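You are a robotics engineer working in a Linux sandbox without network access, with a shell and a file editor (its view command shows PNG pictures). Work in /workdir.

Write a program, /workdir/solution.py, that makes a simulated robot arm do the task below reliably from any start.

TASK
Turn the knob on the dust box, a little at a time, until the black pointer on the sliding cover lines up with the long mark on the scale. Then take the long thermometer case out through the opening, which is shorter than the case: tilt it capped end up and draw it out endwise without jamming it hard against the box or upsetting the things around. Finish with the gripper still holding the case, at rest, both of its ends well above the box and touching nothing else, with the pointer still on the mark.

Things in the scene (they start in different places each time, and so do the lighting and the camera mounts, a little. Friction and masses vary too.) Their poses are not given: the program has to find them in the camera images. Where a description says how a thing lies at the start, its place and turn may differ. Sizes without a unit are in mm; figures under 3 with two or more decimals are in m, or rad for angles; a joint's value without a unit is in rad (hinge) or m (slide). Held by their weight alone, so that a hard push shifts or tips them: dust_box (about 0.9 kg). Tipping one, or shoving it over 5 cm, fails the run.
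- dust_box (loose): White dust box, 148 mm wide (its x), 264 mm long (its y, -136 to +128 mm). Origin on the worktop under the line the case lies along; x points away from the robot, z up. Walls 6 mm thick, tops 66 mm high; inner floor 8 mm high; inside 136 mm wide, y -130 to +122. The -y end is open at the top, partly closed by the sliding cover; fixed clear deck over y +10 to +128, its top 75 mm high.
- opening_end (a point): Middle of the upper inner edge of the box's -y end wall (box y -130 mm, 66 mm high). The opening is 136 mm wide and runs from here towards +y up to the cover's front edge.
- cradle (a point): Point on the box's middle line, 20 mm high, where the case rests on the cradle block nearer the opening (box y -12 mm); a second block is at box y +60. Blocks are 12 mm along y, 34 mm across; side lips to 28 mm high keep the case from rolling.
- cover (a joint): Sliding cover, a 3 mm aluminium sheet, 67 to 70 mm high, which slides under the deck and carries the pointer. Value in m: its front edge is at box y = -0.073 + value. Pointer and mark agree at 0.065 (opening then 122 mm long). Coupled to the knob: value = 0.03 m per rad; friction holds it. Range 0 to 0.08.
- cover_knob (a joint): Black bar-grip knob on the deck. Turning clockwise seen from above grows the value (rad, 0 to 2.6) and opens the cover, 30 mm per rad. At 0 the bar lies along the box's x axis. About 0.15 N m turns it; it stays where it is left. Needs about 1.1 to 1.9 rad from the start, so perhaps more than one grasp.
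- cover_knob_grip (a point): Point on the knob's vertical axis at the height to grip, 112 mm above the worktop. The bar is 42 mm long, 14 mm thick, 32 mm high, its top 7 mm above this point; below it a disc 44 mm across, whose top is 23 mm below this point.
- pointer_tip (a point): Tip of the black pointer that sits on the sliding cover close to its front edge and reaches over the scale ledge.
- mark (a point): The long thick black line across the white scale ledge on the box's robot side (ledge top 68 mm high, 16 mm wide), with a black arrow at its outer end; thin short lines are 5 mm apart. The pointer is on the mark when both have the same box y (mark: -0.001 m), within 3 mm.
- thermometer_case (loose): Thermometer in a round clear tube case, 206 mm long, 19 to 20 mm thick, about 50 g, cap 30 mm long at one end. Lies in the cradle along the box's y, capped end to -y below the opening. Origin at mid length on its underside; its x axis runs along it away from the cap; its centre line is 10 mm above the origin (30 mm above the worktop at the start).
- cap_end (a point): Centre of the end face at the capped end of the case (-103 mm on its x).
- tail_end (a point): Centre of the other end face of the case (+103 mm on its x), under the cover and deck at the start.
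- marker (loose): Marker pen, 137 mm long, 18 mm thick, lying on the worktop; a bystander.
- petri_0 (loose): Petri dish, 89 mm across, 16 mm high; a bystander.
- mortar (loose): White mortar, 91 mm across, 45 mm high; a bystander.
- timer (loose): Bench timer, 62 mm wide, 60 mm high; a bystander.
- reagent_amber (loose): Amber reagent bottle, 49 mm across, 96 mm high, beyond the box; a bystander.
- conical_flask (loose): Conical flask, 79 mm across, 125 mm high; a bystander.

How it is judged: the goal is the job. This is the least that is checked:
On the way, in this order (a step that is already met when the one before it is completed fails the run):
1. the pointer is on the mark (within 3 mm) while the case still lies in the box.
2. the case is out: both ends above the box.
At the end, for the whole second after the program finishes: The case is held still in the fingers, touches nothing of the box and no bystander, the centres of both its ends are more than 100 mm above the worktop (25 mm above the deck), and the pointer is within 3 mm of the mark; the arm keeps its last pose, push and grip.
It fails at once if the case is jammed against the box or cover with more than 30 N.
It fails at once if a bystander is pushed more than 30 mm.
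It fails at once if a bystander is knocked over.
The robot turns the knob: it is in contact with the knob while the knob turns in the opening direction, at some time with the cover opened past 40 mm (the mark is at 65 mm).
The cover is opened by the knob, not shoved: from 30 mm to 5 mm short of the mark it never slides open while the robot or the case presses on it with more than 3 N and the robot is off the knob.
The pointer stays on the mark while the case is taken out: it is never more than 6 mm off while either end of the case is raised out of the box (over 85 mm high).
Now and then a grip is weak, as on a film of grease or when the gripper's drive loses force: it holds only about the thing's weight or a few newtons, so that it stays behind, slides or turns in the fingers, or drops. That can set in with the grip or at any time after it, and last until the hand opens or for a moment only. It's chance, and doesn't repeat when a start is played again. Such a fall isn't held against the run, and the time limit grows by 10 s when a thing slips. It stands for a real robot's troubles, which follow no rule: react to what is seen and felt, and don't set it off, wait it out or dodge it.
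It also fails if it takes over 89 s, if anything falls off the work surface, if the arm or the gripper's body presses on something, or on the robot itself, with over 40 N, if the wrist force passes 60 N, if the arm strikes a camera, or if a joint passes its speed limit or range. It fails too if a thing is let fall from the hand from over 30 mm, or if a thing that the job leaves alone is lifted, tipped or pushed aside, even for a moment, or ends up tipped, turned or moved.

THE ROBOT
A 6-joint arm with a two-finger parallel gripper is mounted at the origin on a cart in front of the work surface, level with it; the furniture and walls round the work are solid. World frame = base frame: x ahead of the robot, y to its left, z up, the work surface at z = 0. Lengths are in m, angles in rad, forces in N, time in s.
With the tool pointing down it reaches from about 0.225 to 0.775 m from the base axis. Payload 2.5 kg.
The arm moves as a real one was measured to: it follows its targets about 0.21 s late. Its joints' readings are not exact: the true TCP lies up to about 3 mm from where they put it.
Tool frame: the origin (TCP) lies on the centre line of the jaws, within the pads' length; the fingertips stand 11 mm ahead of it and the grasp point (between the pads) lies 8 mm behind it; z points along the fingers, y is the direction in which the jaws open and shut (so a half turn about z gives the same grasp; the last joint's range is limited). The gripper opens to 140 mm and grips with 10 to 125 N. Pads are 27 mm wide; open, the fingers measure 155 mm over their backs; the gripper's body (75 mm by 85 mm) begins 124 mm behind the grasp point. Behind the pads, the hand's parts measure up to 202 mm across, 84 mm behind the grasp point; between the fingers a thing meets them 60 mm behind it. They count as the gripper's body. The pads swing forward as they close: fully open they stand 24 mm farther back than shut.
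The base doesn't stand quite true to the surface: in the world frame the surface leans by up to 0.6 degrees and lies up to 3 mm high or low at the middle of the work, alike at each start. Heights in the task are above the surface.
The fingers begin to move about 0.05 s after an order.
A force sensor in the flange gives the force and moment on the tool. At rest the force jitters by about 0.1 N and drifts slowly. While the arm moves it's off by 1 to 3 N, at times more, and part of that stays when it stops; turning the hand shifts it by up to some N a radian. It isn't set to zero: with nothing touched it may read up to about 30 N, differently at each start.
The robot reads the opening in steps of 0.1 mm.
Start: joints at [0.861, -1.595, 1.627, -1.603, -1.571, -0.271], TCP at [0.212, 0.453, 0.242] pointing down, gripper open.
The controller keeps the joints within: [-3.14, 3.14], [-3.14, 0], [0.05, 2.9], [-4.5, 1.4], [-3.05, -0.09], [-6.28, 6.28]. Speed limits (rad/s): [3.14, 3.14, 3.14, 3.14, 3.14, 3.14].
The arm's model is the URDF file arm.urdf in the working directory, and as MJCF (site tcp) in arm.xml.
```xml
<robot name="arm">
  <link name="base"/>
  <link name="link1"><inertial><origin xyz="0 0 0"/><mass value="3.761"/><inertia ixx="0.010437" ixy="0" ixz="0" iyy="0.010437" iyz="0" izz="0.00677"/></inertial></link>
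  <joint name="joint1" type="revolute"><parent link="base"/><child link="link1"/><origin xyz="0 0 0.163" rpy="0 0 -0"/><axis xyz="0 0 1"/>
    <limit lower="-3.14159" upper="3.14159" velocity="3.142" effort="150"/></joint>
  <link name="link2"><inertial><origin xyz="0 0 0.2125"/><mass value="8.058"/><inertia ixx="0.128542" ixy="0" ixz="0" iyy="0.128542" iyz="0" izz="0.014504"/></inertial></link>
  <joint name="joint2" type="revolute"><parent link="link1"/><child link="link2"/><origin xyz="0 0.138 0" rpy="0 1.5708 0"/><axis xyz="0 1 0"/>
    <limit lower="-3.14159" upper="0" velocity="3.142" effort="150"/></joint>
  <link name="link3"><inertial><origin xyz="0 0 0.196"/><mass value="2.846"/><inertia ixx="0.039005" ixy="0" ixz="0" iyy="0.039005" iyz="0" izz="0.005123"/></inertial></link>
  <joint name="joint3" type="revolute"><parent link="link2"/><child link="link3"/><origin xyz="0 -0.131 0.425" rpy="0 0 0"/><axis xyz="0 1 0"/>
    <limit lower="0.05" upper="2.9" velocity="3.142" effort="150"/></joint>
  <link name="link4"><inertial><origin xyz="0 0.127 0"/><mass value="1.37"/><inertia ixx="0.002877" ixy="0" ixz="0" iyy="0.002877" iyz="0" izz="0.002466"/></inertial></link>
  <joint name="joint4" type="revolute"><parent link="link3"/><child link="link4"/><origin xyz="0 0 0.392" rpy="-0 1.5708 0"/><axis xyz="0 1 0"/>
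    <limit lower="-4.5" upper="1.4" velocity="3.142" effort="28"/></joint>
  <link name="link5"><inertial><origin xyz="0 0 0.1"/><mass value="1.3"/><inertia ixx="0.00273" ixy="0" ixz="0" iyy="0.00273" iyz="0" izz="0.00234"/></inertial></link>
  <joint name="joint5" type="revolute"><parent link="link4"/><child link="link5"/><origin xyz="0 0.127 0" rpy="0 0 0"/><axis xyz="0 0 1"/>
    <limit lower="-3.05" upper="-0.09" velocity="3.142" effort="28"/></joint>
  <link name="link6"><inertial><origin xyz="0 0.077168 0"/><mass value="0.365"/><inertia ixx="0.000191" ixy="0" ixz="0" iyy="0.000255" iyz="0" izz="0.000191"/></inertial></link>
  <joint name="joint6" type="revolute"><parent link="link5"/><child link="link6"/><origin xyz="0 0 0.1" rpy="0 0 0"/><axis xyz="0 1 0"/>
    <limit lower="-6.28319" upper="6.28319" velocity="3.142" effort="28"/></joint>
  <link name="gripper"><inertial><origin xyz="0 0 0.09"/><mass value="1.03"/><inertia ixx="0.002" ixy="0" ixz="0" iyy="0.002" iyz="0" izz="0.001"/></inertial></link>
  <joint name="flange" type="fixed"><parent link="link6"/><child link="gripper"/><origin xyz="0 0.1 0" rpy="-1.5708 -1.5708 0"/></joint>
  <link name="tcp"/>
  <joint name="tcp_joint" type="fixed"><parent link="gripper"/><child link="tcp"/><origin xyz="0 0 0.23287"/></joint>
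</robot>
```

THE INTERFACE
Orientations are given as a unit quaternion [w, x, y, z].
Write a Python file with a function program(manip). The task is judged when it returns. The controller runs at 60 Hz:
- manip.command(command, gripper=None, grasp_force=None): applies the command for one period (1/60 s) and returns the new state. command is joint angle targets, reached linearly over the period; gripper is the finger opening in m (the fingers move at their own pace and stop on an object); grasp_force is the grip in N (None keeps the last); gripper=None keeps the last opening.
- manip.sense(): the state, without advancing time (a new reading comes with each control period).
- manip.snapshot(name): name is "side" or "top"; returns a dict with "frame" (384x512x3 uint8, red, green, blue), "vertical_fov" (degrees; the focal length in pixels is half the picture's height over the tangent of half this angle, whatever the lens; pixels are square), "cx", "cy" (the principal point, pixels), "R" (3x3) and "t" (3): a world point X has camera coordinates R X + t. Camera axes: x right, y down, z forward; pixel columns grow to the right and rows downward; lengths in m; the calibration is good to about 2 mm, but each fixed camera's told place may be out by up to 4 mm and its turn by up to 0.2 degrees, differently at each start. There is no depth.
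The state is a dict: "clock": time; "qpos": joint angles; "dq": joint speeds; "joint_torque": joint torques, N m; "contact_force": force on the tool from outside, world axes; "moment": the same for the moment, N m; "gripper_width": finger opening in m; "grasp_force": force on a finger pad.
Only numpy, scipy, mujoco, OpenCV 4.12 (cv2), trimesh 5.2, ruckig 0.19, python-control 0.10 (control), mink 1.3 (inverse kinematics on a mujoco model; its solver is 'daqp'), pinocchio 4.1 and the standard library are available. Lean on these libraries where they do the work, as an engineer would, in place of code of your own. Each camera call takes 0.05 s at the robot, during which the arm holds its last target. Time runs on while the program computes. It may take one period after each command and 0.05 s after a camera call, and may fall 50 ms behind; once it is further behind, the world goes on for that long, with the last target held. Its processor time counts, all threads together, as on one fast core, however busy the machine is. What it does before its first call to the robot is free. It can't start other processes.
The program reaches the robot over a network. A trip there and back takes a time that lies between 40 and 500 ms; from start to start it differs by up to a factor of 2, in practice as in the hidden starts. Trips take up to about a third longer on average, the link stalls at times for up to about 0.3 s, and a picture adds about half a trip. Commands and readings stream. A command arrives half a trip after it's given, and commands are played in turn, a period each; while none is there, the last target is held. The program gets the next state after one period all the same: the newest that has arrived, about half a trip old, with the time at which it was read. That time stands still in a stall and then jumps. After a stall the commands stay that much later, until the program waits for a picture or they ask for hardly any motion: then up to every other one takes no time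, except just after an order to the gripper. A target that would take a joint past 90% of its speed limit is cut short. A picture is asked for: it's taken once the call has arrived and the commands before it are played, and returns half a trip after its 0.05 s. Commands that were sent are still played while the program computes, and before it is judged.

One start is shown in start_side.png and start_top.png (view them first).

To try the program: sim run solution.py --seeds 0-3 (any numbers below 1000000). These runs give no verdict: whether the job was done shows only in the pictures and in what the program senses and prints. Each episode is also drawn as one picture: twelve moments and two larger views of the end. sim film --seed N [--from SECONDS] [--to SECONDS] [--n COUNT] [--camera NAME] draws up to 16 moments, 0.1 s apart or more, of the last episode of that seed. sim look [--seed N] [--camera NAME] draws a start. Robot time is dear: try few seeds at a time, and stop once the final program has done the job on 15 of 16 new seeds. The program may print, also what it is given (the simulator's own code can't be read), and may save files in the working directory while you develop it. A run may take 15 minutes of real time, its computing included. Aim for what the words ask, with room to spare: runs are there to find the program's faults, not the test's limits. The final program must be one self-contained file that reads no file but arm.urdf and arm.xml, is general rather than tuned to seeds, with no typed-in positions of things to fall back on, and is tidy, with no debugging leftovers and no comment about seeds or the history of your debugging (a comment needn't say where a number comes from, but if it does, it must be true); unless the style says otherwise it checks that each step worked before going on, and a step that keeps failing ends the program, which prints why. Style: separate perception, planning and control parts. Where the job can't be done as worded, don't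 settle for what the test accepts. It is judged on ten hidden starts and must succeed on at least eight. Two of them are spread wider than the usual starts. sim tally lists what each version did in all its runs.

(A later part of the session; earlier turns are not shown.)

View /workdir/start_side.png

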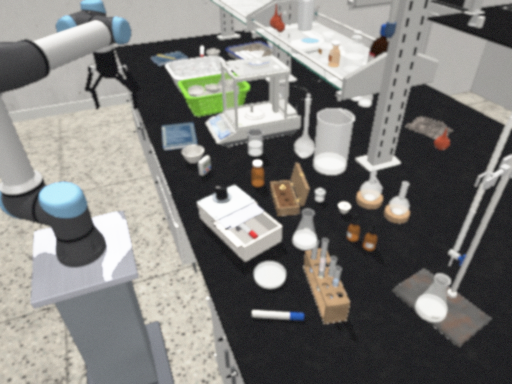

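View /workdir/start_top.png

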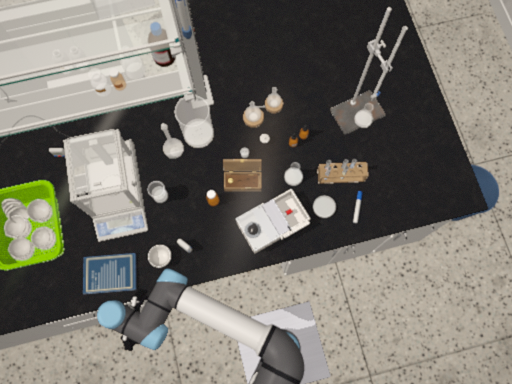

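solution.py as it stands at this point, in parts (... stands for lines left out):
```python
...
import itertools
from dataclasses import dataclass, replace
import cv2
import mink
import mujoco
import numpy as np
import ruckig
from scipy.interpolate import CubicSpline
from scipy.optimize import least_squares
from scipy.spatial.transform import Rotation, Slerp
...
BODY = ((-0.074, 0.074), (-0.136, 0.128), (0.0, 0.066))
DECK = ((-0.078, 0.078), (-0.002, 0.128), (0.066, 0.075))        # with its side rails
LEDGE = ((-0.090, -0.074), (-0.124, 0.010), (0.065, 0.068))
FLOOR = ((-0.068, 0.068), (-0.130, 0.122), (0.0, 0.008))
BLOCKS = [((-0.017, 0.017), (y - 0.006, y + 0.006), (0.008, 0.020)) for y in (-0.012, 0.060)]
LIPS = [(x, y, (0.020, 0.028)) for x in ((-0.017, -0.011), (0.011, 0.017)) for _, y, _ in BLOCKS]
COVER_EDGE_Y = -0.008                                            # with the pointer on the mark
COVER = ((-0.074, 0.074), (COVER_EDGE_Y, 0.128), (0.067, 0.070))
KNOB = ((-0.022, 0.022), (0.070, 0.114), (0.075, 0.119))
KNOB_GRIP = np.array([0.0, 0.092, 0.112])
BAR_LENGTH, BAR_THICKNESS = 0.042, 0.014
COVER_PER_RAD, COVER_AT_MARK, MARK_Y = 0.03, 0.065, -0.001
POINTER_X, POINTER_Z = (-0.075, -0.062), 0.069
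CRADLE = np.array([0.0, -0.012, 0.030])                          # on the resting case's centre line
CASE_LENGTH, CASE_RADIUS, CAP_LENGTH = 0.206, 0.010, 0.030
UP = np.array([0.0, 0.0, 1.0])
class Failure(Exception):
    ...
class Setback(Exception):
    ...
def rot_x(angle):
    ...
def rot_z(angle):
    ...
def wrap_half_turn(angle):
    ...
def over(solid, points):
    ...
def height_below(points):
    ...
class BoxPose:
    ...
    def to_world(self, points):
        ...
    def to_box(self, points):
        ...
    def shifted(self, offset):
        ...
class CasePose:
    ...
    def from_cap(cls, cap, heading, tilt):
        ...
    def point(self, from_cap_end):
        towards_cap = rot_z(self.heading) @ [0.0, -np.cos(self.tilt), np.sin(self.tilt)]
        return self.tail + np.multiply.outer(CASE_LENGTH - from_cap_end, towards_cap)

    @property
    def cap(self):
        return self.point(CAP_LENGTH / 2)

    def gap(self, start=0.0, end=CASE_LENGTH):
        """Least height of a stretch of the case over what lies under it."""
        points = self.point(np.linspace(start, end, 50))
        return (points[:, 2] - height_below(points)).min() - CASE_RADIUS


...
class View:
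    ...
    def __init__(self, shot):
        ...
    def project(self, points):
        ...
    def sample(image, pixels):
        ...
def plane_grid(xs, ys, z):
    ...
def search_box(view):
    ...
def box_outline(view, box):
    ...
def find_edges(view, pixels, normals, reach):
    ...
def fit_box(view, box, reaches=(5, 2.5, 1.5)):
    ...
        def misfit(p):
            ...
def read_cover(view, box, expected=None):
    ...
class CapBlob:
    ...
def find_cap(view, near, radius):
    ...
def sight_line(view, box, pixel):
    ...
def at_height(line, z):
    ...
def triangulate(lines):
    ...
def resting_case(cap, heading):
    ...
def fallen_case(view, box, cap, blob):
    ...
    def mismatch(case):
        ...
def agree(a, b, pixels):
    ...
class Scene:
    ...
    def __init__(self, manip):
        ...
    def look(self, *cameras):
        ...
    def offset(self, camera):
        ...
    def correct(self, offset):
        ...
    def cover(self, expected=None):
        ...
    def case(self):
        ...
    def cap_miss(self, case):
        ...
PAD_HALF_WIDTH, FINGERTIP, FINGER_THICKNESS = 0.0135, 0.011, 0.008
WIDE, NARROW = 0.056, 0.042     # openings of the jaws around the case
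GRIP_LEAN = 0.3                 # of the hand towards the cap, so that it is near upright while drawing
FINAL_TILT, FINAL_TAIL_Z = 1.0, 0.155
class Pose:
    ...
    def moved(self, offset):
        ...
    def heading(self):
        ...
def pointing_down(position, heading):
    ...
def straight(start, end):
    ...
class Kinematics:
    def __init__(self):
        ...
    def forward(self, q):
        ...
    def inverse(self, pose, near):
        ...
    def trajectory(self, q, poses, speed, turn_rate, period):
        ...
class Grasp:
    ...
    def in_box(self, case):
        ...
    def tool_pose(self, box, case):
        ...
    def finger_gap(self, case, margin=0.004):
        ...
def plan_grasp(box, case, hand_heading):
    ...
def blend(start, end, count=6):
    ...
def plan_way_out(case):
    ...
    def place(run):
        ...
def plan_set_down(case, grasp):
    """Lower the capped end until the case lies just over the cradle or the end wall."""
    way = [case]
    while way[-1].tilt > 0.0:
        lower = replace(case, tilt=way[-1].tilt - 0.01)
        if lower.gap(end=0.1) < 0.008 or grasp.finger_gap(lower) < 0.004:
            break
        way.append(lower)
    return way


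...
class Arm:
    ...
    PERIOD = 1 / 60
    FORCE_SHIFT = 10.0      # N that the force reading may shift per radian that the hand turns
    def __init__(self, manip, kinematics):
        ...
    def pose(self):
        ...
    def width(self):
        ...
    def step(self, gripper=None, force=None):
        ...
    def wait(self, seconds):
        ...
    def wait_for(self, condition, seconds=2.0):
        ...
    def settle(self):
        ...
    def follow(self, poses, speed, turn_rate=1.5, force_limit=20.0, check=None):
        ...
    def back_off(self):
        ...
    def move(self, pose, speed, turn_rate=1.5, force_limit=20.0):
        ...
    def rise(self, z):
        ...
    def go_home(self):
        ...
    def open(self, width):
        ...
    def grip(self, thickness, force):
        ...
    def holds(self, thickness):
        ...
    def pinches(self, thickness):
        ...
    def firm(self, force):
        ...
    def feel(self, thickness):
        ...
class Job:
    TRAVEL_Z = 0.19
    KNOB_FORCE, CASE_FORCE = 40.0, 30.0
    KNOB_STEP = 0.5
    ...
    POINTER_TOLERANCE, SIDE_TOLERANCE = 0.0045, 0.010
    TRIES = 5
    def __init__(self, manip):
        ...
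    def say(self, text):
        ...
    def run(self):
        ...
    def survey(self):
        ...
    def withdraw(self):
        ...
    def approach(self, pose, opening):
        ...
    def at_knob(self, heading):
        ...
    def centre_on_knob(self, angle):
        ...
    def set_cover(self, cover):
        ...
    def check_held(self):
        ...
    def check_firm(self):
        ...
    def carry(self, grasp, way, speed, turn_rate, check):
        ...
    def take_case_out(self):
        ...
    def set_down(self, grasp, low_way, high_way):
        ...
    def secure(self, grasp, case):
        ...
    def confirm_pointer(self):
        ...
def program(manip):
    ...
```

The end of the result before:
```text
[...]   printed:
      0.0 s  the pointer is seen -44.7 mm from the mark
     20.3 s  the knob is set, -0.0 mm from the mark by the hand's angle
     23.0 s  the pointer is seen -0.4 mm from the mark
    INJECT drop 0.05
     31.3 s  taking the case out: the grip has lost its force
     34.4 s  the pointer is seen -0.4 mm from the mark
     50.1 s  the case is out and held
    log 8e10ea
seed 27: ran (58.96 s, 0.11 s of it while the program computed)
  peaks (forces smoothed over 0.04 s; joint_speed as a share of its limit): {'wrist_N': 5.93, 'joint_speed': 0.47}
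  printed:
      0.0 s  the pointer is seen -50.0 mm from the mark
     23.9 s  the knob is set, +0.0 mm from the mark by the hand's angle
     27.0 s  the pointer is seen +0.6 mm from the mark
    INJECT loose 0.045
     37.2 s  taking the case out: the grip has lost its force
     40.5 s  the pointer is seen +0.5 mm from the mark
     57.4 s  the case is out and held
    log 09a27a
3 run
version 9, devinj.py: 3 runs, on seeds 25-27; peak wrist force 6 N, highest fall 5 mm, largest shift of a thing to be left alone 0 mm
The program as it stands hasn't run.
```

```bash
cd /workdir; python - <<'E'
s=open('solution.py').read()
def R(a,b):
    global s
    assert s.count(a)==1,a
    s=s.replace(a,b)
R('''        lower = replace(case, tilt=way[-1].tilt - 0.01)
        if lower.gap(end=0.1) < 0.008 or''','''        lower = replace(way[-1], tilt=way[-1].tilt - 0.01)
        lower = replace(lower, tail=lower.tail + max(0.003 - lower.gap(0.14, CASE_LENGTH), 0.0) * UP)
        if lower.gap(-0.005, 0.14) < 0.008 or''')
R("def gap(self, start=0.0, end=CASE_LENGTH):","def gap(self, start, end):")
R("Least height of a stretch of the case over what lies under it.","Least height of a stretch of the case (measured from the cap end) over what lies under it.")
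open('solution.py','w').write(s)
import solution as S,numpy as np
c=S.CasePose(np.array([0,.105,.03]),0.,0.);g=S.plan_grasp(S.BoxPose(.5,0,0),c,1.)
t,d,l=S.plan_way_out(c)
for p in [c]+t+d:
    e=S.plan_set_down(p,g)[-1];print(g.in_box(p).position.round(3),g.in_box(e).position.round(3),round(e.gap(0,.206),4))
E
sed -n '/^class Scene/,$p' solution.py
```

```text
[ 0.    -0.041  0.03 ] [ 0.    -0.041  0.03 ] -0.0
[ 0.    -0.041  0.035] [ 0.    -0.041  0.035] 0.0007
[ 0.   -0.04  0.04] [ 0.    -0.041  0.041] 0.0031
[ 0.    -0.04   0.045] [ 0.    -0.041  0.041] 0.0031
[ 0.    -0.039  0.05 ] [ 0.    -0.041  0.041] 0.0031
[ 0.    -0.038  0.055] [ 0.    -0.041  0.041] 0.0031
[ 0.    -0.036  0.06 ] [ 0.    -0.041  0.04 ] 0.0031
[ 0.    -0.043  0.061] [ 0.    -0.047  0.041] 0.003
[ 0.    -0.049  0.063] [ 0.    -0.054  0.041] 0.0032
[ 0.    -0.056  0.065] [ 0.    -0.06   0.042] 0.0031
[ 0.    -0.062  0.066] [ 0.    -0.065  0.052] 0.0035
[ 0.    -0.069  0.068] [ 0.    -0.069  0.068] 0.0039
[ 0.    -0.075  0.07 ] [ 0.    -0.075  0.07 ] 0.0045
[ 0.    -0.081  0.072] [ 0.    -0.081  0.071] 0.0035
[ 0.    -0.087  0.075] [ 0.    -0.087  0.073] 0.0101
[ 0.    -0.092  0.077] [ 0.    -0.093  0.074] 0.0094
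[ 0.    -0.098  0.08 ] [ 0.    -0.1    0.075] 0.0087
[ 0.    -0.103  0.084] [ 0.    -0.105  0.077] 0.0093
class Scene:
    """Keeps track of the box in the robot's frame, allowing for each camera's own offset."""

    def __init__(self, manip):
        self.manip = manip
        self.box = None
        self.views = {}     # camera: its latest picture
        self.seen = {}      # camera: the box's pose as it appears in that picture
        self.offsets = {}   # camera: true place less apparent place

    def look(self, *cameras):
        """Take pictures and update the box's pose; False if no camera shows the box."""
        self.views = {name: View(self.manip.snapshot(name)) for name in cameras}
        guess = search_box(self.views["top"]) if "top" in cameras else self.box.shifted(-self.offset("side"))
        self.seen = {}
        for name, view in self.views.items():
            fit = guess and fit_box(view, guess)
            if fit:
                self.seen[name] = guess = fit
        if not self.seen:
            return False
        known = [name for name in self.seen if name in self.offsets] or self.seen
        poses = [self.seen[name].shifted(self.offset(name)) for name in known]
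        self.box = BoxPose(*np.mean([[p.x, p.y, p.yaw] for p in poses], axis=0))
        for name, fit in self.seen.items():
            self.offsets.setdefault(name, np.array([self.box.x - fit.x, self.box.y - fit.y, 0.0]))
        return True

    def offset(self, camera):
        return self.offsets.get(camera, np.zeros(3))

    def correct(self, offset):
        """Take in that touch found the box this far from where the cameras put it."""
        self.box = self.box.shifted(offset)
        self.offsets = {name: old + offset * [1, 1, 0] for name, old in self.offsets.items()}

    def cover(self, expected=None):
        """The cover's travel in the latest pictures, or None. The top camera sees it better."""
        readings = {name: read_cover(self.views[name], box, expected) for name, box in self.seen.items()}
        top, side = readings.get("top"), readings.get("side")
        if top is None or side is None or abs(top - side) > 0.01:
            return side if top is None else top
        return (2 * top + side) / 3

    def case(self):
        """The pose of the case, lying free, in the latest pictures; None if it isn't seen."""
        blobs = {name: find_cap(self.views[name], box.to_world(CRADLE), 90) for name, box in self.seen.items()}
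        lines = {name: sight_line(self.views[name], self.seen[name], blob.centre)
                 for name, blob in blobs.items() if blob}
        if "top" not in lines:
            return None
        level = at_height(lines["top"], CRADLE[2])
        cap = triangulate(list(lines.values())) if "side" in lines else level
        # The end wall hides part of a cap in the cradle from the side, which makes it seem higher.
        if abs(level[0]) < 0.008 and -0.12 < level[1] < -0.06 and -0.008 < cap[2] - CRADLE[2] < 0.02:
            return CasePose.from_cap(level * [0, 1, 1], 0.0, 0.0)
        if "side" not in lines or cap[2] < CRADLE[2] - 0.005:
            cap = at_height(lines["top"], CASE_RADIUS + (FLOOR[2][1] if over(FLOOR, cap) else 0.0))
        return fallen_case(self.views["top"], self.seen["top"], cap, blobs["top"])

    def cap_miss(self, case):
        """How far (pixels) the side camera now sees the cap from where this pose puts it, or None."""
        view = View(self.manip.snapshot("side"))
        expected = self.box.to_world(case.cap) - self.offset("side")
        blob = find_cap(view, expected, 30)
        return blob and blob.centre - view.project(expected)


# ======================================================================================
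# Planning
# ======================================================================================

PAD_HALF_WIDTH, FINGERTIP, FINGER_THICKNESS = 0.0135, 0.011, 0.008
WIDE, NARROW = 0.056, 0.042     # openings of the jaws around the case
GRIP_LEAN = 0.3                 # of the hand towards the cap, so that it is near upright while drawing
FINAL_TILT, FINAL_TAIL_Z = 1.0, 0.155


@dataclass(frozen=True)
class Pose:
    position: np.ndarray
    rotation: np.ndarray

    def moved(self, offset):
        return Pose(self.position + offset, self.rotation)

    @property
    def heading(self):
        return np.arctan2(self.rotation[1, 0], self.rotation[0, 0])


def pointing_down(position, heading):
    """Tool pose with the pads' width (tool x) along the heading."""
    return Pose(np.asarray(position, float), rot_z(heading) @ np.diag([1.0, -1.0, -1.0]))


def straight(start, end):
    """Poses along the straight way between two poses."""
    turn = Slerp([0, 1], Rotation.from_matrix([start.rotation, end.rotation]))
    return [Pose(start.position + s * (end.position - start.position), turn(s).as_matrix())
            for s in np.linspace(0, 1, 9)[1:]]


class Kinematics:
    def __init__(self):
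        model = mujoco.MjModel.from_xml_path("arm.xml")
        self.configuration = mink.Configuration(model)
        self.task = mink.FrameTask("tcp", "site", position_cost=1.0, orientation_cost=0.3)
        self.limits = [mink.ConfigurationLimit(model)]

    def forward(self, q):
        self.configuration.update(q)
        frame = self.configuration.get_transform_frame_to_world("tcp", "site")
        return Pose(frame.translation().copy(), frame.rotation().as_matrix())

    def inverse(self, pose, near):
        self.configuration.update(near)
        self.task.set_target(mink.SE3.from_rotation_and_translation(mink.SO3.from_matrix(pose.rotation),
                                                                    pose.position))
        for _ in range(30):
            if np.linalg.norm(self.task.compute_error(self.configuration)) < 2e-5:
                return self.configuration.q
            step = mink.solve_ik(self.configuration, [self.task], 1.0, "daqp", 1e-6, limits=self.limits)
            self.configuration.integrate_inplace(step, 1.0)
        raise Failure(f"the arm cannot reach {pose.position.round(3)}")

    def trajectory(self, q, poses, speed, turn_rate, period):
        """Joint targets, one a period, through the poses, from rest to rest."""
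        knots, times, last = [q], [0.0], self.forward(q)
        for pose in poses:
            q = self.inverse(pose, knots[-1])
            time = max(np.linalg.norm(pose.position - last.position) / speed, abs(q - knots[-1]).max() / turn_rate)
            if time > 1e-4:
                knots.append(q)
                times.append(times[-1] + time)
                last = pose
        if len(knots) < 2:
            return np.array(knots)
        request, profile = ruckig.InputParameter(1), ruckig.Trajectory(1)
        request.current_position, request.target_position = [0.0], [times[-1]]
        request.max_velocity, request.max_acceleration, request.max_jerk = [1.0], [3.0], [20.0]
        ruckig.Ruckig(1).calculate(request, profile)
        ticks = np.arange(1, np.ceil(profile.duration / period) + 1) * period
        return CubicSpline(times, knots)([profile.at_time(min(t, profile.duration))[0][0] for t in ticks])


@dataclass(frozen=True)
class Grasp:
    """How the hand holds the case."""
    from_cap_end: float
    lean: float
    lift: float             # of the TCP over the case's centre line
    opening: float          # of the jaws before they close
    flipped: bool           # by half a turn of the last joint

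    def in_box(self, case):
        """The tool's pose in the box's frame."""
        level = pointing_down(np.zeros(3), -np.pi / 2 if self.flipped else np.pi / 2).rotation
        frame = rot_z(case.heading) @ rot_x(-case.tilt)
        return Pose(case.point(self.from_cap_end) + self.lift * frame[:, 2], frame @ rot_x(self.lean) @ level)

    def tool_pose(self, box, case):
        local = self.in_box(case)
        return Pose(box.to_world(local.position), rot_z(box.yaw) @ local.rotation)

    def finger_gap(self, case, margin=0.004):
        """Least height of the open fingertips over the box, as they come down from above."""
        tool = self.in_box(case)
        half_x, half_y = PAD_HALF_WIDTH + margin, self.opening / 2 + FINGER_THICKNESS + margin
        tips = plane_grid(np.linspace(-half_x, half_x, 9), np.linspace(-half_y, half_y, 17), FINGERTIP)
        tips = tips @ tool.rotation.T + tool.position
        return (tips[..., 2] - height_below(tips + UP)).min()


def plan_grasp(box, case, hand_heading):
    """A grasp on the tube, near the cap, with room for the fingers; None if there is none."""
    flipped = np.cos(box.yaw + case.heading + np.pi / 2 - hand_heading) < 0
    distances = (0.060, 0.055, 0.050, 0.045, 0.070, 0.080, 0.090, 0.100, CAP_LENGTH / 2)
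    for lean, lift in ((GRIP_LEAN, 0.0), (0.1, 0.003), (0.1, 0.007)):
        for distance, opening in itertools.product(distances, (WIDE, NARROW)):
            grasp = Grasp(distance, lean, lift, opening, flipped)
            if grasp.finger_gap(case) > 0.0035:
                return grasp
    return None


def blend(start, end, count=6):
    """Poses of the case evenly spaced after start, up to end."""
    return [CasePose(start.tail + s * (end.tail - start.tail), start.heading, start.tilt + s * (end.tilt - start.tilt))
            for s in np.linspace(0, 1, count + 1)[1:]]


def plan_way_out(case):
    """The case's way out, in three legs: tilt up, draw over the end wall, draw clear and lift.

    Under the cover the tail runs just over the cradle blocks, and the case is tilted as
    steeply as the cover's edge allows, which is what gets the cap over the end wall.
    A case that lies clear of the cover is simply lifted.
    """
    inside = over(FLOOR, case.tail) and case.tail[2] < COVER[2][0] - CASE_RADIUS and np.cos(case.heading) > 0.5
    forward = rot_z(case.heading) @ [0.0, 1.0, 0.0]
    start_run = (case.tail[1] - COVER_EDGE_Y) / forward[1] if inside else -np.inf
    last_run = -0.024
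    if start_run <= last_run:
        raised = replace(case, tail=case.tail + 0.015 * UP)
        height = FINAL_TAIL_Z + CASE_LENGTH * max(-np.sin(case.tilt), 0.0)
        return blend(case, raised), [], blend(raised, replace(case, tail=case.tail + (height - case.tail[2]) * UP))
    low = max(CRADLE[2] + 0.0035, case.tail[2] + 0.002)

    def place(run):
        """The pose with the tail this far under the cover."""
        overhang = max(COVER_EDGE_Y + run - BLOCKS[1][1][1], 0.0)    # lets the tail dip behind the far block
        z = low + np.interp(run, [last_run, 0.03], [0.010, 0.0]) - 0.25 * overhang
        keep_off = CASE_RADIUS + np.interp(run, [0.02, 0.07], [0.009, 0.004])
        rise = COVER[2][0] - z
        tilt = np.arctan2(rise, run) - np.arcsin(min(keep_off / np.hypot(run, rise), 1.0))
        tail = case.tail + (run - start_run) * forward + (z - case.tail[2]) * UP
        return CasePose(tail, case.heading, min(tilt, FINAL_TILT))

    pause_run = min(start_run, 0.042)
    draw = [place(run) for run in np.linspace(start_run, pause_run, 12)[1:]] if start_run > pause_run else []
    clear = [place(run) for run in np.linspace(pause_run, last_run, 12)[1:]]
    top = CasePose(clear[-1].tail + (FINAL_TAIL_Z - clear[-1].tail[2]) * UP, case.heading, FINAL_TILT)
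    return blend(case, place(start_run)), draw, clear + blend(clear[-1], top, 10)


def plan_set_down(case, grasp):
    """Lower the capped end until the case lies just over the cradle or the end wall."""
    way = [case]
    while way[-1].tilt > 0.0:
        lower = replace(way[-1], tilt=way[-1].tilt - 0.01)
        lower = replace(lower, tail=lower.tail + max(0.003 - lower.gap(0.14, CASE_LENGTH), 0.0) * UP)
        if lower.gap(-0.005, 0.14) < 0.008 or grasp.finger_gap(lower) < 0.004:
            break
        way.append(lower)
    return way


# ======================================================================================
# Control
# ======================================================================================

class Arm:
    """Streams joint and gripper targets, and keeps the latest state."""
    PERIOD = 1 / 60
    FORCE_SHIFT = 10.0      # N that the force reading may shift per radian that the hand turns

    def __init__(self, manip, kinematics):
        self.manip, self.kinematics = manip, kinematics
        self.state = manip.sense()
        self.target = self.home = np.array(self.state["qpos"])

    @property
    def pose(self):
        return self.kinematics.forward(self.target)

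    @property
    def width(self):
        return self.state["gripper_width"]

    def step(self, gripper=None, force=None):
        self.state = self.manip.command(self.target, gripper, force)
        return self.state

    def wait(self, seconds):
        return [self.step() for _ in range(round(seconds / self.PERIOD))]

    def wait_for(self, condition, seconds=2.0):
        return any(condition(self.step()) for _ in range(round(seconds / self.PERIOD)))

    def settle(self):
        if not self.wait_for(lambda s: abs(s["qpos"] - self.target).max() < 1e-3 and abs(s["dq"]).max() < 0.015, 3.0):
            raise Setback("the arm did not get to its target")

    def follow(self, poses, speed, turn_rate=1.5, force_limit=20.0, check=None):
        """Move through the poses. Backs off if the hand meets a force; check may raise a Setback."""
        zero = self.state["contact_force"]
        force_limit += self.FORCE_SHIFT * Rotation.from_matrix(self.pose.rotation.T @ poses[-1].rotation).magnitude()
        for self.target in self.kinematics.trajectory(self.target, poses, speed, turn_rate, self.PERIOD):
            self.step()
            force = np.linalg.norm(self.state["contact_force"] - zero)
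            if force > force_limit:
                self.back_off()
                raise Setback(f"the hand met a force of {force:.0f} N")
            if check:
                check()

    def back_off(self):
        """Return to where the arm was when the latest state was read."""
        for self.target in np.linspace(self.target, self.state["qpos"], 20):
            self.step()
        self.wait(0.5)

    def move(self, pose, speed, turn_rate=1.5, force_limit=20.0):
        self.follow(straight(self.pose, pose), speed, turn_rate, force_limit)

    def rise(self, z):
        pose = self.pose
        self.move(pose.moved(max(z - pose.position[2], 0.0) * UP), 0.2, force_limit=30.0)

    def go_home(self):
        way = [self.kinematics.forward(q) for q in np.linspace(self.target, self.home, 12)[1:]]
        self.follow(way, 0.5, 2.0, force_limit=40.0)

    def open(self, width):
        self.step(width)
        if not self.wait_for(lambda s: abs(s["gripper_width"] - width) < 0.004):
            raise Setback("the fingers did not get to their opening")

    def grip(self, thickness, force):
        """Close gently on a thing; whether it is then held firmly."""
        for order in np.arange(self.width, thickness - 0.004, -0.04 * self.PERIOD):
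            self.step(order, force)
        self.step(0.0, force)
        self.wait_for(lambda s: s["grasp_force"] > 0.8 * force, 1.2)
        self.wait(0.1)
        return self.holds(thickness) and self.firm(force)

    def holds(self, thickness):
        return -0.005 < self.width - thickness < 0.002

    def pinches(self, thickness):
        return self.holds(thickness) and self.state["grasp_force"] > 0.1

    def firm(self, force):
        return self.state["grasp_force"] > 0.5 * force

    def feel(self, thickness):
        """Close slowly until a pad touches, and open again: how far off the jaws' middle the thing is."""
        self.settle()
        axis, start = self.pose.rotation[:, 1], self.width
        zero = np.mean([s["contact_force"] @ axis for s in self.wait(0.15)])
        for tick in range(240):
            self.step(max(start - 0.014 * tick * self.PERIOD, thickness - 0.003), 10.0)
            if self.state["grasp_force"] > 0.3:
                slack = max(self.width - thickness, 0.0)
                push = np.mean([self.step(start)["contact_force"] @ axis for _ in range(8)]) - zero
                return np.sign(push) * axis * slack / 2
        raise Setback("the fingers did not find the knob")


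class Job:
    TRAVEL_Z = 0.19
    KNOB_FORCE, CASE_FORCE = 40.0, 30.0
    KNOB_STEP = 0.5
    # A pixel is about 4 mm, so the cameras can only check coarsely what the hand has set.
    POINTER_TOLERANCE, SIDE_TOLERANCE = 0.0045, 0.010
    TRIES = 5

    def __init__(self, manip):
        kinematics = Kinematics()
        self.arm, self.scene = Arm(manip, kinematics), Scene(manip)
        self.knob_set = False

    def say(self, text):
        print(f"{self.arm.state['clock']:5.1f} s  {text}")

    def run(self):
        """Look, then do whichever step is still to do, until the case is out."""
        tries = {"setting the cover": 0, "taking the case out": 0}
        while True:
            cover = self.survey()
            on_mark = self.knob_set and abs(cover - COVER_AT_MARK) < self.POINTER_TOLERANCE
            step = "taking the case out" if on_mark else "setting the cover"
            tries[step] += 1
            if tries[step] > self.TRIES:
                raise Failure(f"{step} failed {self.TRIES} times")
            try:
                if on_mark:
                    return self.take_case_out()
                self.set_cover(cover)
            except Setback as setback:
                self.say(f"{step}: {setback}")
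            self.withdraw()

    def survey(self):
        """With the arm out of the way, find the box and return the cover's travel."""
        for _ in range(self.TRIES):
            found = self.scene.look("top", "side")
            cover = self.scene.cover(COVER_AT_MARK if self.knob_set else None) if found else None
            if cover is not None:
                self.say(f"the pointer is seen {1000 * (cover - COVER_AT_MARK):+.1f} mm from the mark")
                return cover
        raise Failure("the box or its pointer cannot be seen")

    def withdraw(self):
        """Let go, and take the arm out of the cameras' way."""
        if self.arm.pinches(2 * CASE_RADIUS) and self.arm.pose.position[2] > self.TRAVEL_Z:
            raise Failure("the case cannot be put down safely")
        self.arm.open(max(self.arm.width, NARROW))
        self.arm.rise(max(self.TRAVEL_Z, self.arm.pose.position[2] + 0.07))
        self.arm.go_home()

    def approach(self, pose, opening):
        """Travel to above a pose and come straight down to it."""
        self.arm.step(opening)
        self.arm.move(pose.moved(max(self.TRAVEL_Z - pose.position[2], 0.06) * UP), 0.45)
        self.arm.move(pose.moved(0.025 * UP), 0.18)
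        self.arm.move(pose, 0.05, force_limit=12.0)

    # ---- the knob ----

    def at_knob(self, heading):
        return pointing_down(self.scene.box.to_world(KNOB_GRIP), heading)

    def centre_on_knob(self, angle):
        """Feel for the bar's ends and then its sides; returns the hand's heading, along the bar."""
        arm, scene = self.arm, self.scene
        now = arm.pose.heading
        heading = now + wrap_half_turn(scene.box.yaw - angle - np.pi / 2 - now)
        self.approach(self.at_knob(heading), BAR_LENGTH + 0.036)
        scene.correct(arm.feel(BAR_LENGTH))
        arm.wait_for(lambda s: s["grasp_force"] < 0.1)
        heading += np.pi / 2
        arm.move(self.at_knob(heading), 0.1)
        arm.open(BAR_THICKNESS + 0.032)
        scene.correct(arm.feel(BAR_THICKNESS))
        scene.look("side")
        arm.move(self.at_knob(heading), 0.05)
        arm.settle()
        return heading

    def set_cover(self, cover):
        """Turn the knob in small steps. With the pads flat on the bar, the hand's heading is its angle."""
        arm, scene = self.arm, self.scene
        self.knob_set = False
        angle = cover / COVER_PER_RAD
        heading = self.centre_on_knob(angle)
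        arm.grip(BAR_THICKNESS, self.KNOB_FORCE)
        for _ in range(10):
            if not (arm.holds(BAR_THICKNESS) and arm.firm(self.KNOB_FORCE)):
                self.say("the grip on the knob is weak: gripping again")
                arm.open(BAR_THICKNESS + 0.020)
                if not arm.grip(BAR_THICKNESS, self.KNOB_FORCE):
                    raise Setback("no firm grip on the knob")
            found = scene.look("side")
            angle += wrap_half_turn(scene.box.yaw - heading - angle)
            seen = scene.cover(angle * COVER_PER_RAD) if found else None
            if seen is not None and abs(seen - angle * COVER_PER_RAD) > self.SIDE_TOLERANCE:
                raise Setback("the pointer does not follow the hand")
            left = COVER_AT_MARK / COVER_PER_RAD - angle
            if abs(left) < 0.015:
                self.say(f"the knob is set, {-1000 * left * COVER_PER_RAD:+.1f} mm from the mark by the hand's angle")
                self.knob_set = True
                return
            heading -= left / np.ceil(abs(left) / self.KNOB_STEP)
            arm.move(pointing_down(arm.pose.position, heading), 0.05, 0.9)
            arm.settle()
        raise Setback("the knob does not come to its angle")

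    # ---- the case ----

    def check_held(self):
        if not self.arm.holds(2 * CASE_RADIUS):
            raise Setback("the case has left the fingers")

    def check_firm(self):
        self.check_held()
        if not self.arm.firm(self.CASE_FORCE):
            raise Setback("the grip has lost its force")

    def carry(self, grasp, way, speed, turn_rate, check):
        """Move the held case along a way; returns how far off its cap is then seen (pixels)."""
        self.arm.follow([grasp.tool_pose(self.scene.box, case) for case in way], speed, turn_rate, 12.0, check)
        self.arm.settle()
        miss = self.scene.cap_miss(way[-1])
        self.arm.step()
        check()
        return miss

    def take_case_out(self):
        """Grip the case near its cap and draw it out, checking after each leg that it sits as gripped."""
        arm, scene = self.arm, self.scene
        case = scene.case()
        if case is None:
            raise Setback("the case cannot be seen")
        grasp = plan_grasp(scene.box, case, arm.pose.heading)
        if grasp is None:
            raise Setback("there is no room for the fingers around the case")
        tilt, draw, lift = plan_way_out(case)
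        self.approach(grasp.tool_pose(scene.box, case), grasp.opening)
        arm.settle()
        if not arm.grip(2 * CASE_RADIUS, self.CASE_FORCE):
            raise Setback("no firm grip on the case")
        try:
            first = self.carry(grasp, tilt, 0.04, 0.4, self.check_firm)
            if not agree(first, np.zeros(2), 2.5):
                raise Setback("the case did not rise with the hand")
            if draw:
                # If the case turns in the fingers, its tail sinks and its cap rises in the picture.
                second = self.carry(grasp, draw, 0.04, 0.4, self.check_firm)
                if not agree(second, first, 1.4) or first[1] - second[1] > 0.65:
                    raise Setback("the case has slipped in the fingers")
            last = self.carry(grasp, lift, 0.09, 0.6, self.check_held)
        except Setback:
            self.set_down(grasp, [case] + tilt + draw, lift)
            raise
        if not (agree(last, first, 3.0) and arm.firm(self.CASE_FORCE)):
            self.secure(grasp, lift[-1])
        self.confirm_pointer()
        self.say("the case is out and held")

    def set_down(self, grasp, low_way, high_way):
        """Lay a case that is still in the fingers back on the box, from wherever on its way it is."""
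        if not self.arm.holds(2 * CASE_RADIUS):
            return
        # Keep the jaws apart: should the case fall out now, shut fingertips would come down on it.
        self.arm.step(2 * CASE_RADIUS - 0.0015, 10.0)
        self.arm.wait(0.6)
        self.arm.settle()
        if not self.arm.pinches(2 * CASE_RADIUS):
            return
        way, here = low_way + high_way, self.scene.box.to_box(self.arm.pose.position)
        at = int(np.argmin([np.linalg.norm(grasp.in_box(case).position - here) for case in way]))
        back = way[len(low_way):at][::-1] + plan_set_down(way[min(at, len(low_way) - 1)], grasp)
        self.arm.follow([grasp.tool_pose(self.scene.box, case) for case in back], 0.05, 0.4, 20.0)
        self.arm.settle()

    def secure(self, grasp, case):
        """The case has shifted after leaving the box: lift it so that it may hang, and see that it rests."""
        self.say("the case has shifted in the fingers: lifting it higher")
        extra = CASE_LENGTH + 0.12 - grasp.in_box(case).position[2]
        higher = replace(case, tail=case.tail + max(extra, 0.0) * UP)
        miss = self.carry(grasp, blend(case, higher), 0.09, 0.6, self.check_held)
        for _ in range(self.TRIES):
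            before, miss = miss, self.carry(grasp, [higher], 0.09, 0.6, self.check_held)
            if agree(miss, before, 0.3):
                return
        raise Failure("the case is not seen to come to rest in the fingers")

    def confirm_pointer(self):
        cover = self.scene.cover(COVER_AT_MARK) if self.scene.look("side") else None
        self.arm.step()
        self.check_held()
        if cover is not None and abs(cover - COVER_AT_MARK) > self.SIDE_TOLERANCE:
            raise Failure("the pointer has left the mark")


def program(manip):
    try:
        Job(manip).run()
    except (Failure, Setback) as reason:
        print(f"stopped: {reason}")
```

```bash
cd /workdir; python - <<'E'
s=open('solution.py').read()
def R(a,b):
    global s
    assert s.count(a)==1,a
    s=s.replace(a,b)
R('''                slack = max(self.width - thickness, 0.0)
                push = np.mean([self.step(start)["contact_force"] @ axis for _ in range(8)]) - zero
                return np.sign(push) * axis * slack / 2
''','''                slack, until, pushes = max(self.width - thickness, 0.0), self.state["clock"] + 0.12, []
                while self.state["clock"] < until:
                    pushes.append(self.step(start)["contact_force"] @ axis - zero)
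                return np.sign(max(pushes, key=abs)) * axis * slack / 2
''')
open('solution.py','w').write(s)
E
sim run solution.py --seeds 100-107
```

```text
seed 100: ran (41.2 s)
  peaks (forces smoothed over 0.04 s; joint_speed as a share of its limit): {'wrist_N': 4.75, 'joint_speed': 0.47}
  printed:
      0.0 s  the pointer is seen -44.0 mm from the mark
     20.3 s  the knob is set, +0.0 mm from the mark by the hand's angle
     23.3 s  the pointer is seen -0.8 mm from the mark
     39.7 s  the case is out and held
seed 101: ran (42.35 s)
  peaks (forces smoothed over 0.04 s; joint_speed as a share of its limit): {'wrist_N': 4.79, 'joint_speed': 0.48}
  printed:
      0.0 s  the pointer is seen -34.8 mm from the mark
     20.8 s  the knob is set, +0.0 mm from the mark by the hand's angle
     24.1 s  the pointer is seen +0.3 mm from the mark
     40.8 s  the case is out and held
seed 102: ran (42.25 s)
  peaks (forces smoothed over 0.04 s; joint_speed as a share of its limit): {'wrist_N': 4.99, 'joint_speed': 0.47}
  printed:
      0.0 s  the pointer is seen -36.2 mm from the mark
     21.3 s  the knob is set, -0.1 mm from the mark by the hand's angle
     24.3 s  the pointer is seen -0.5 mm from the mark
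     40.7 s  the case is out and held
seed 103: ran (39.6 s)
  peaks (forces smoothed over 0.04 s; joint_speed as a share of its limit): {'wrist_N': 4.31, 'joint_speed': 0.47}
  printed:
      0.0 s  the pointer is seen -41.8 mm from the mark
     19.7 s  the knob is set, -0.0 mm from the mark by the hand's angle
     22.6 s  the pointer is seen -0.9 mm from the mark
     38.1 s  the case is out and held
seed 104: ran (42.69 s)
  peaks (forces smoothed over 0.04 s; joint_speed as a share of its limit): {'wrist_N': 4.22, 'joint_speed': 0.47}
  printed:
      0.0 s  the pointer is seen -42.7 mm from the mark
     21.4 s  the knob is set, -0.0 mm from the mark by the hand's angle
     24.5 s  the pointer is seen -0.7 mm from the mark
     41.1 s  the case is out and held
seed 105: ran (44.22 s)
  peaks (forces smoothed over 0.04 s; joint_speed as a share of its limit): {'wrist_N': 5.34, 'joint_speed': 0.47}
  printed:
      0.0 s  the pointer is seen -45.0 mm from the mark
     23.2 s  the knob is set, -0.0 mm from the mark by the hand's angle
     26.2 s  the pointer is seen +0.3 mm from the mark
     42.7 s  the case is out and held
seed 106: ran (55.23 s)
  peaks (forces smoothed over 0.04 s; joint_speed as a share of its limit): {'wrist_N': 6.47, 'joint_speed': 0.48}
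  printed:
      0.0 s  the pointer is seen -49.2 mm from the mark
     22.8 s  the knob is set, +0.0 mm from the mark by the hand's angle
     26.0 s  the pointer is seen -0.4 mm from the mark
     34.0 s  taking the case out: the grip has lost its force
     37.4 s  the pointer is seen -0.3 mm from the mark
     53.7 s  the case is out and held
seed 107: ran (53.87 s)
  peaks (forces smoothed over 0.04 s; joint_speed as a share of its limit): {'wrist_N': 5.43, 'joint_speed': 0.47}
  printed:
      0.0 s  the pointer is seen -47.6 mm from the mark
     22.0 s  the knob is set, -0.0 mm from the mark by the hand's angle
     25.2 s  the pointer is seen -1.8 mm from the mark
     33.1 s  taking the case out: the grip has lost its force
     36.5 s  the pointer is seen -1.7 mm from the mark
     52.4 s  the case is out and held
seed 100 drawn, picture: /workdir/pics/film_47_100.png
seed 101 drawn, picture: /workdir/pics/film_47_101.png
seed 102 drawn, picture: /workdir/pics/film_47_102.png
seed 103 drawn, picture: /workdir/pics/film_47_103.png
seed 104 drawn, picture: /workdir/pics/film_47_104.png
seed 105 drawn, picture: /workdir/pics/film_47_105.png
seed 106 drawn, picture: /workdir/pics/film_47_106.png
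seed 107 drawn, picture: /workdir/pics/film_47_107.png
8 run
```

```bash
cd /workdir; sim run solution.py --seeds 108-115 | grep -v drawn; sim tally solution.py | tail -3; python -c "
import cv2,glob
f=[glob.glob(f'pics/film_*_{s}.png')[0] for s in range(100,116)]
im=[cv2.resize(cv2.imread(x)[755:1045,740:1040],None,fx=1.6,fy=1.6,interpolation=cv2.INTER_CUBIC) for x in f]
im=[cv2.convertScaleAbs(i,alpha=1.5) for i in im]
cv2.imwrite('z.png',cv2.vconcat([cv2.hconcat(im[i:i+4]) for i in range(0,16,4)]))"
```

View /workdir/z.png

```text
seed 108: ran (42.04 s)
  peaks (forces smoothed over 0.04 s; joint_speed as a share of its limit): {'wrist_N': 4.77, 'joint_speed': 0.47}
  printed:
      0.0 s  the pointer is seen -47.0 mm from the mark
     21.8 s  the knob is set, -0.1 mm from the mark by the hand's angle
     24.9 s  the pointer is seen -0.4 mm from the mark
     40.6 s  the case is out and held
seed 109: ran (43.74 s)
  peaks (forces smoothed over 0.04 s; joint_speed as a share of its limit): {'wrist_N': 5.4, 'joint_speed': 0.47}
  printed:
      0.0 s  the pointer is seen -45.5 mm from the mark
     22.7 s  the knob is set, -0.0 mm from the mark by the hand's angle
     25.9 s  the pointer is seen +0.4 mm from the mark
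     42.3 s  the case is out and held
seed 110: ran (45.01 s)
  peaks (forces smoothed over 0.04 s; joint_speed as a share of its limit): {'wrist_N': 4.96, 'joint_speed': 0.47}
  printed:
      0.0 s  the pointer is seen -56.0 mm from the mark
     23.6 s  the knob is set, -0.0 mm from the mark by the hand's angle
     26.6 s  the pointer is seen -0.3 mm from the mark
     43.5 s  the case is out and held
seed 111: ran (44.78 s)
  peaks (forces smoothed over 0.04 s; joint_speed as a share of its limit): {'wrist_N': 3.83, 'joint_speed': 0.47}
  printed:
      0.0 s  the pointer is seen -49.9 mm from the mark
     23.1 s  the knob is set, -0.0 mm from the mark by the hand's angle
     26.5 s  the pointer is seen +1.2 mm from the mark
     43.2 s  the case is out and held
seed 112: ran (41.93 s)
  peaks (forces smoothed over 0.04 s; joint_speed as a share of its limit): {'wrist_N': 5.08, 'joint_speed': 0.47}
  printed:
      0.0 s  the pointer is seen -51.5 mm from the mark
     21.9 s  the knob is set, -0.0 mm from the mark by the hand's angle
     24.9 s  the pointer is seen -0.0 mm from the mark
     40.5 s  the case is out and held
seed 113: ran (43.54 s)
  peaks (forces smoothed over 0.04 s; joint_speed as a share of its limit): {'wrist_N': 5.08, 'joint_speed': 0.48}
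  printed:
      0.0 s  the pointer is seen -54.5 mm from the mark
     22.5 s  the knob is set, -0.0 mm from the mark by the hand's angle
     25.5 s  the pointer is seen +0.5 mm from the mark
     42.0 s  the case is out and held
seed 114: ran (40.83 s)
  peaks (forces smoothed over 0.04 s; joint_speed as a share of its limit): {'wrist_N': 4.82, 'joint_speed': 0.48}
  printed:
      0.0 s  the pointer is seen -35.9 mm from the mark
     19.9 s  the knob is set, -0.0 mm from the mark by the hand's angle
     23.2 s  the pointer is seen +0.3 mm from the mark
     39.4 s  the case is out and held
seed 115: ran (45.1 s)
  peaks (forces smoothed over 0.04 s; joint_speed as a share of its limit): {'wrist_N': 4.9, 'joint_speed': 0.47}
  printed:
      0.0 s  the pointer is seen -51.1 mm from the mark
     23.3 s  the knob is set, +0.0 mm from the mark by the hand's angle
     26.6 s  the pointer is seen -0.2 mm from the mark
     43.6 s  the case is out and held
8 run
version 8, devinj.py: 4 runs, on seeds 24-27; peak wrist force 61 N, highest fall 18 mm, largest shift of a thing to be left alone 0 mm
version 9, devinj.py: 3 runs, on seeds 25-27; peak wrist force 6 N, highest fall 5 mm, largest shift of a thing to be left alone 0 mm
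version 10, solution.py as it stands: 16 runs, on seeds 100-115; peak wrist force 6 N, highest fall 0 mm, largest shift of a thing to be left alone 0 mm
```

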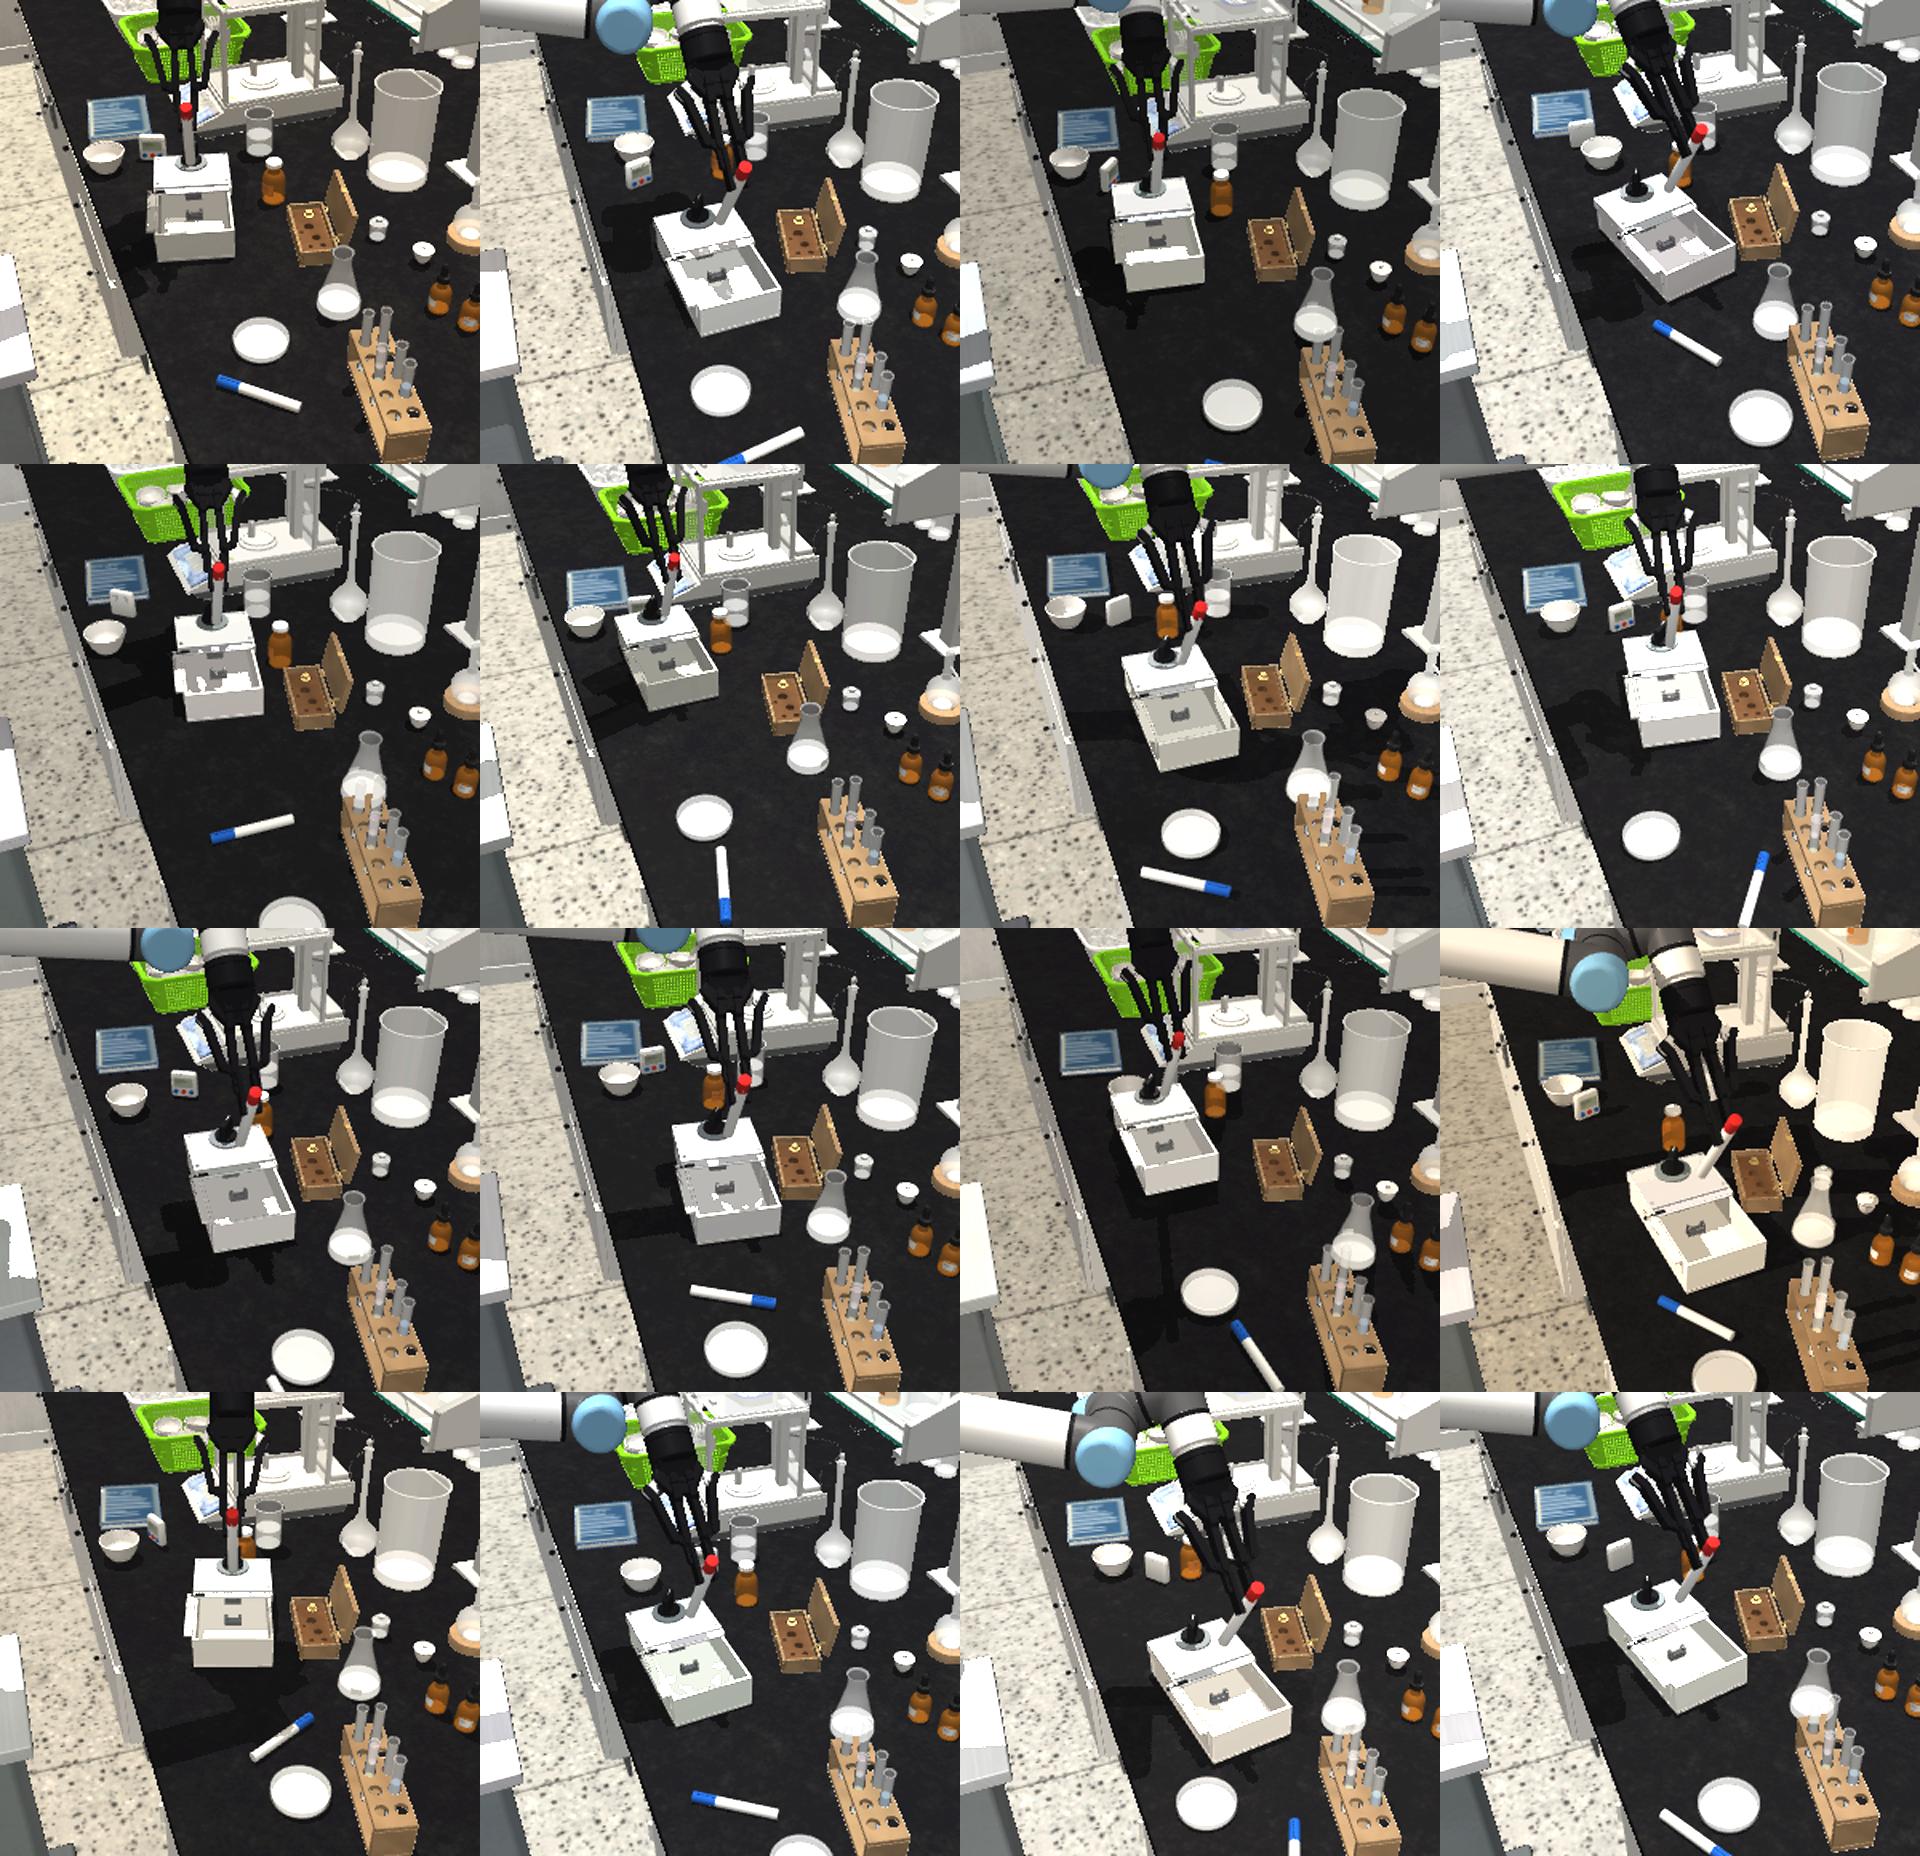

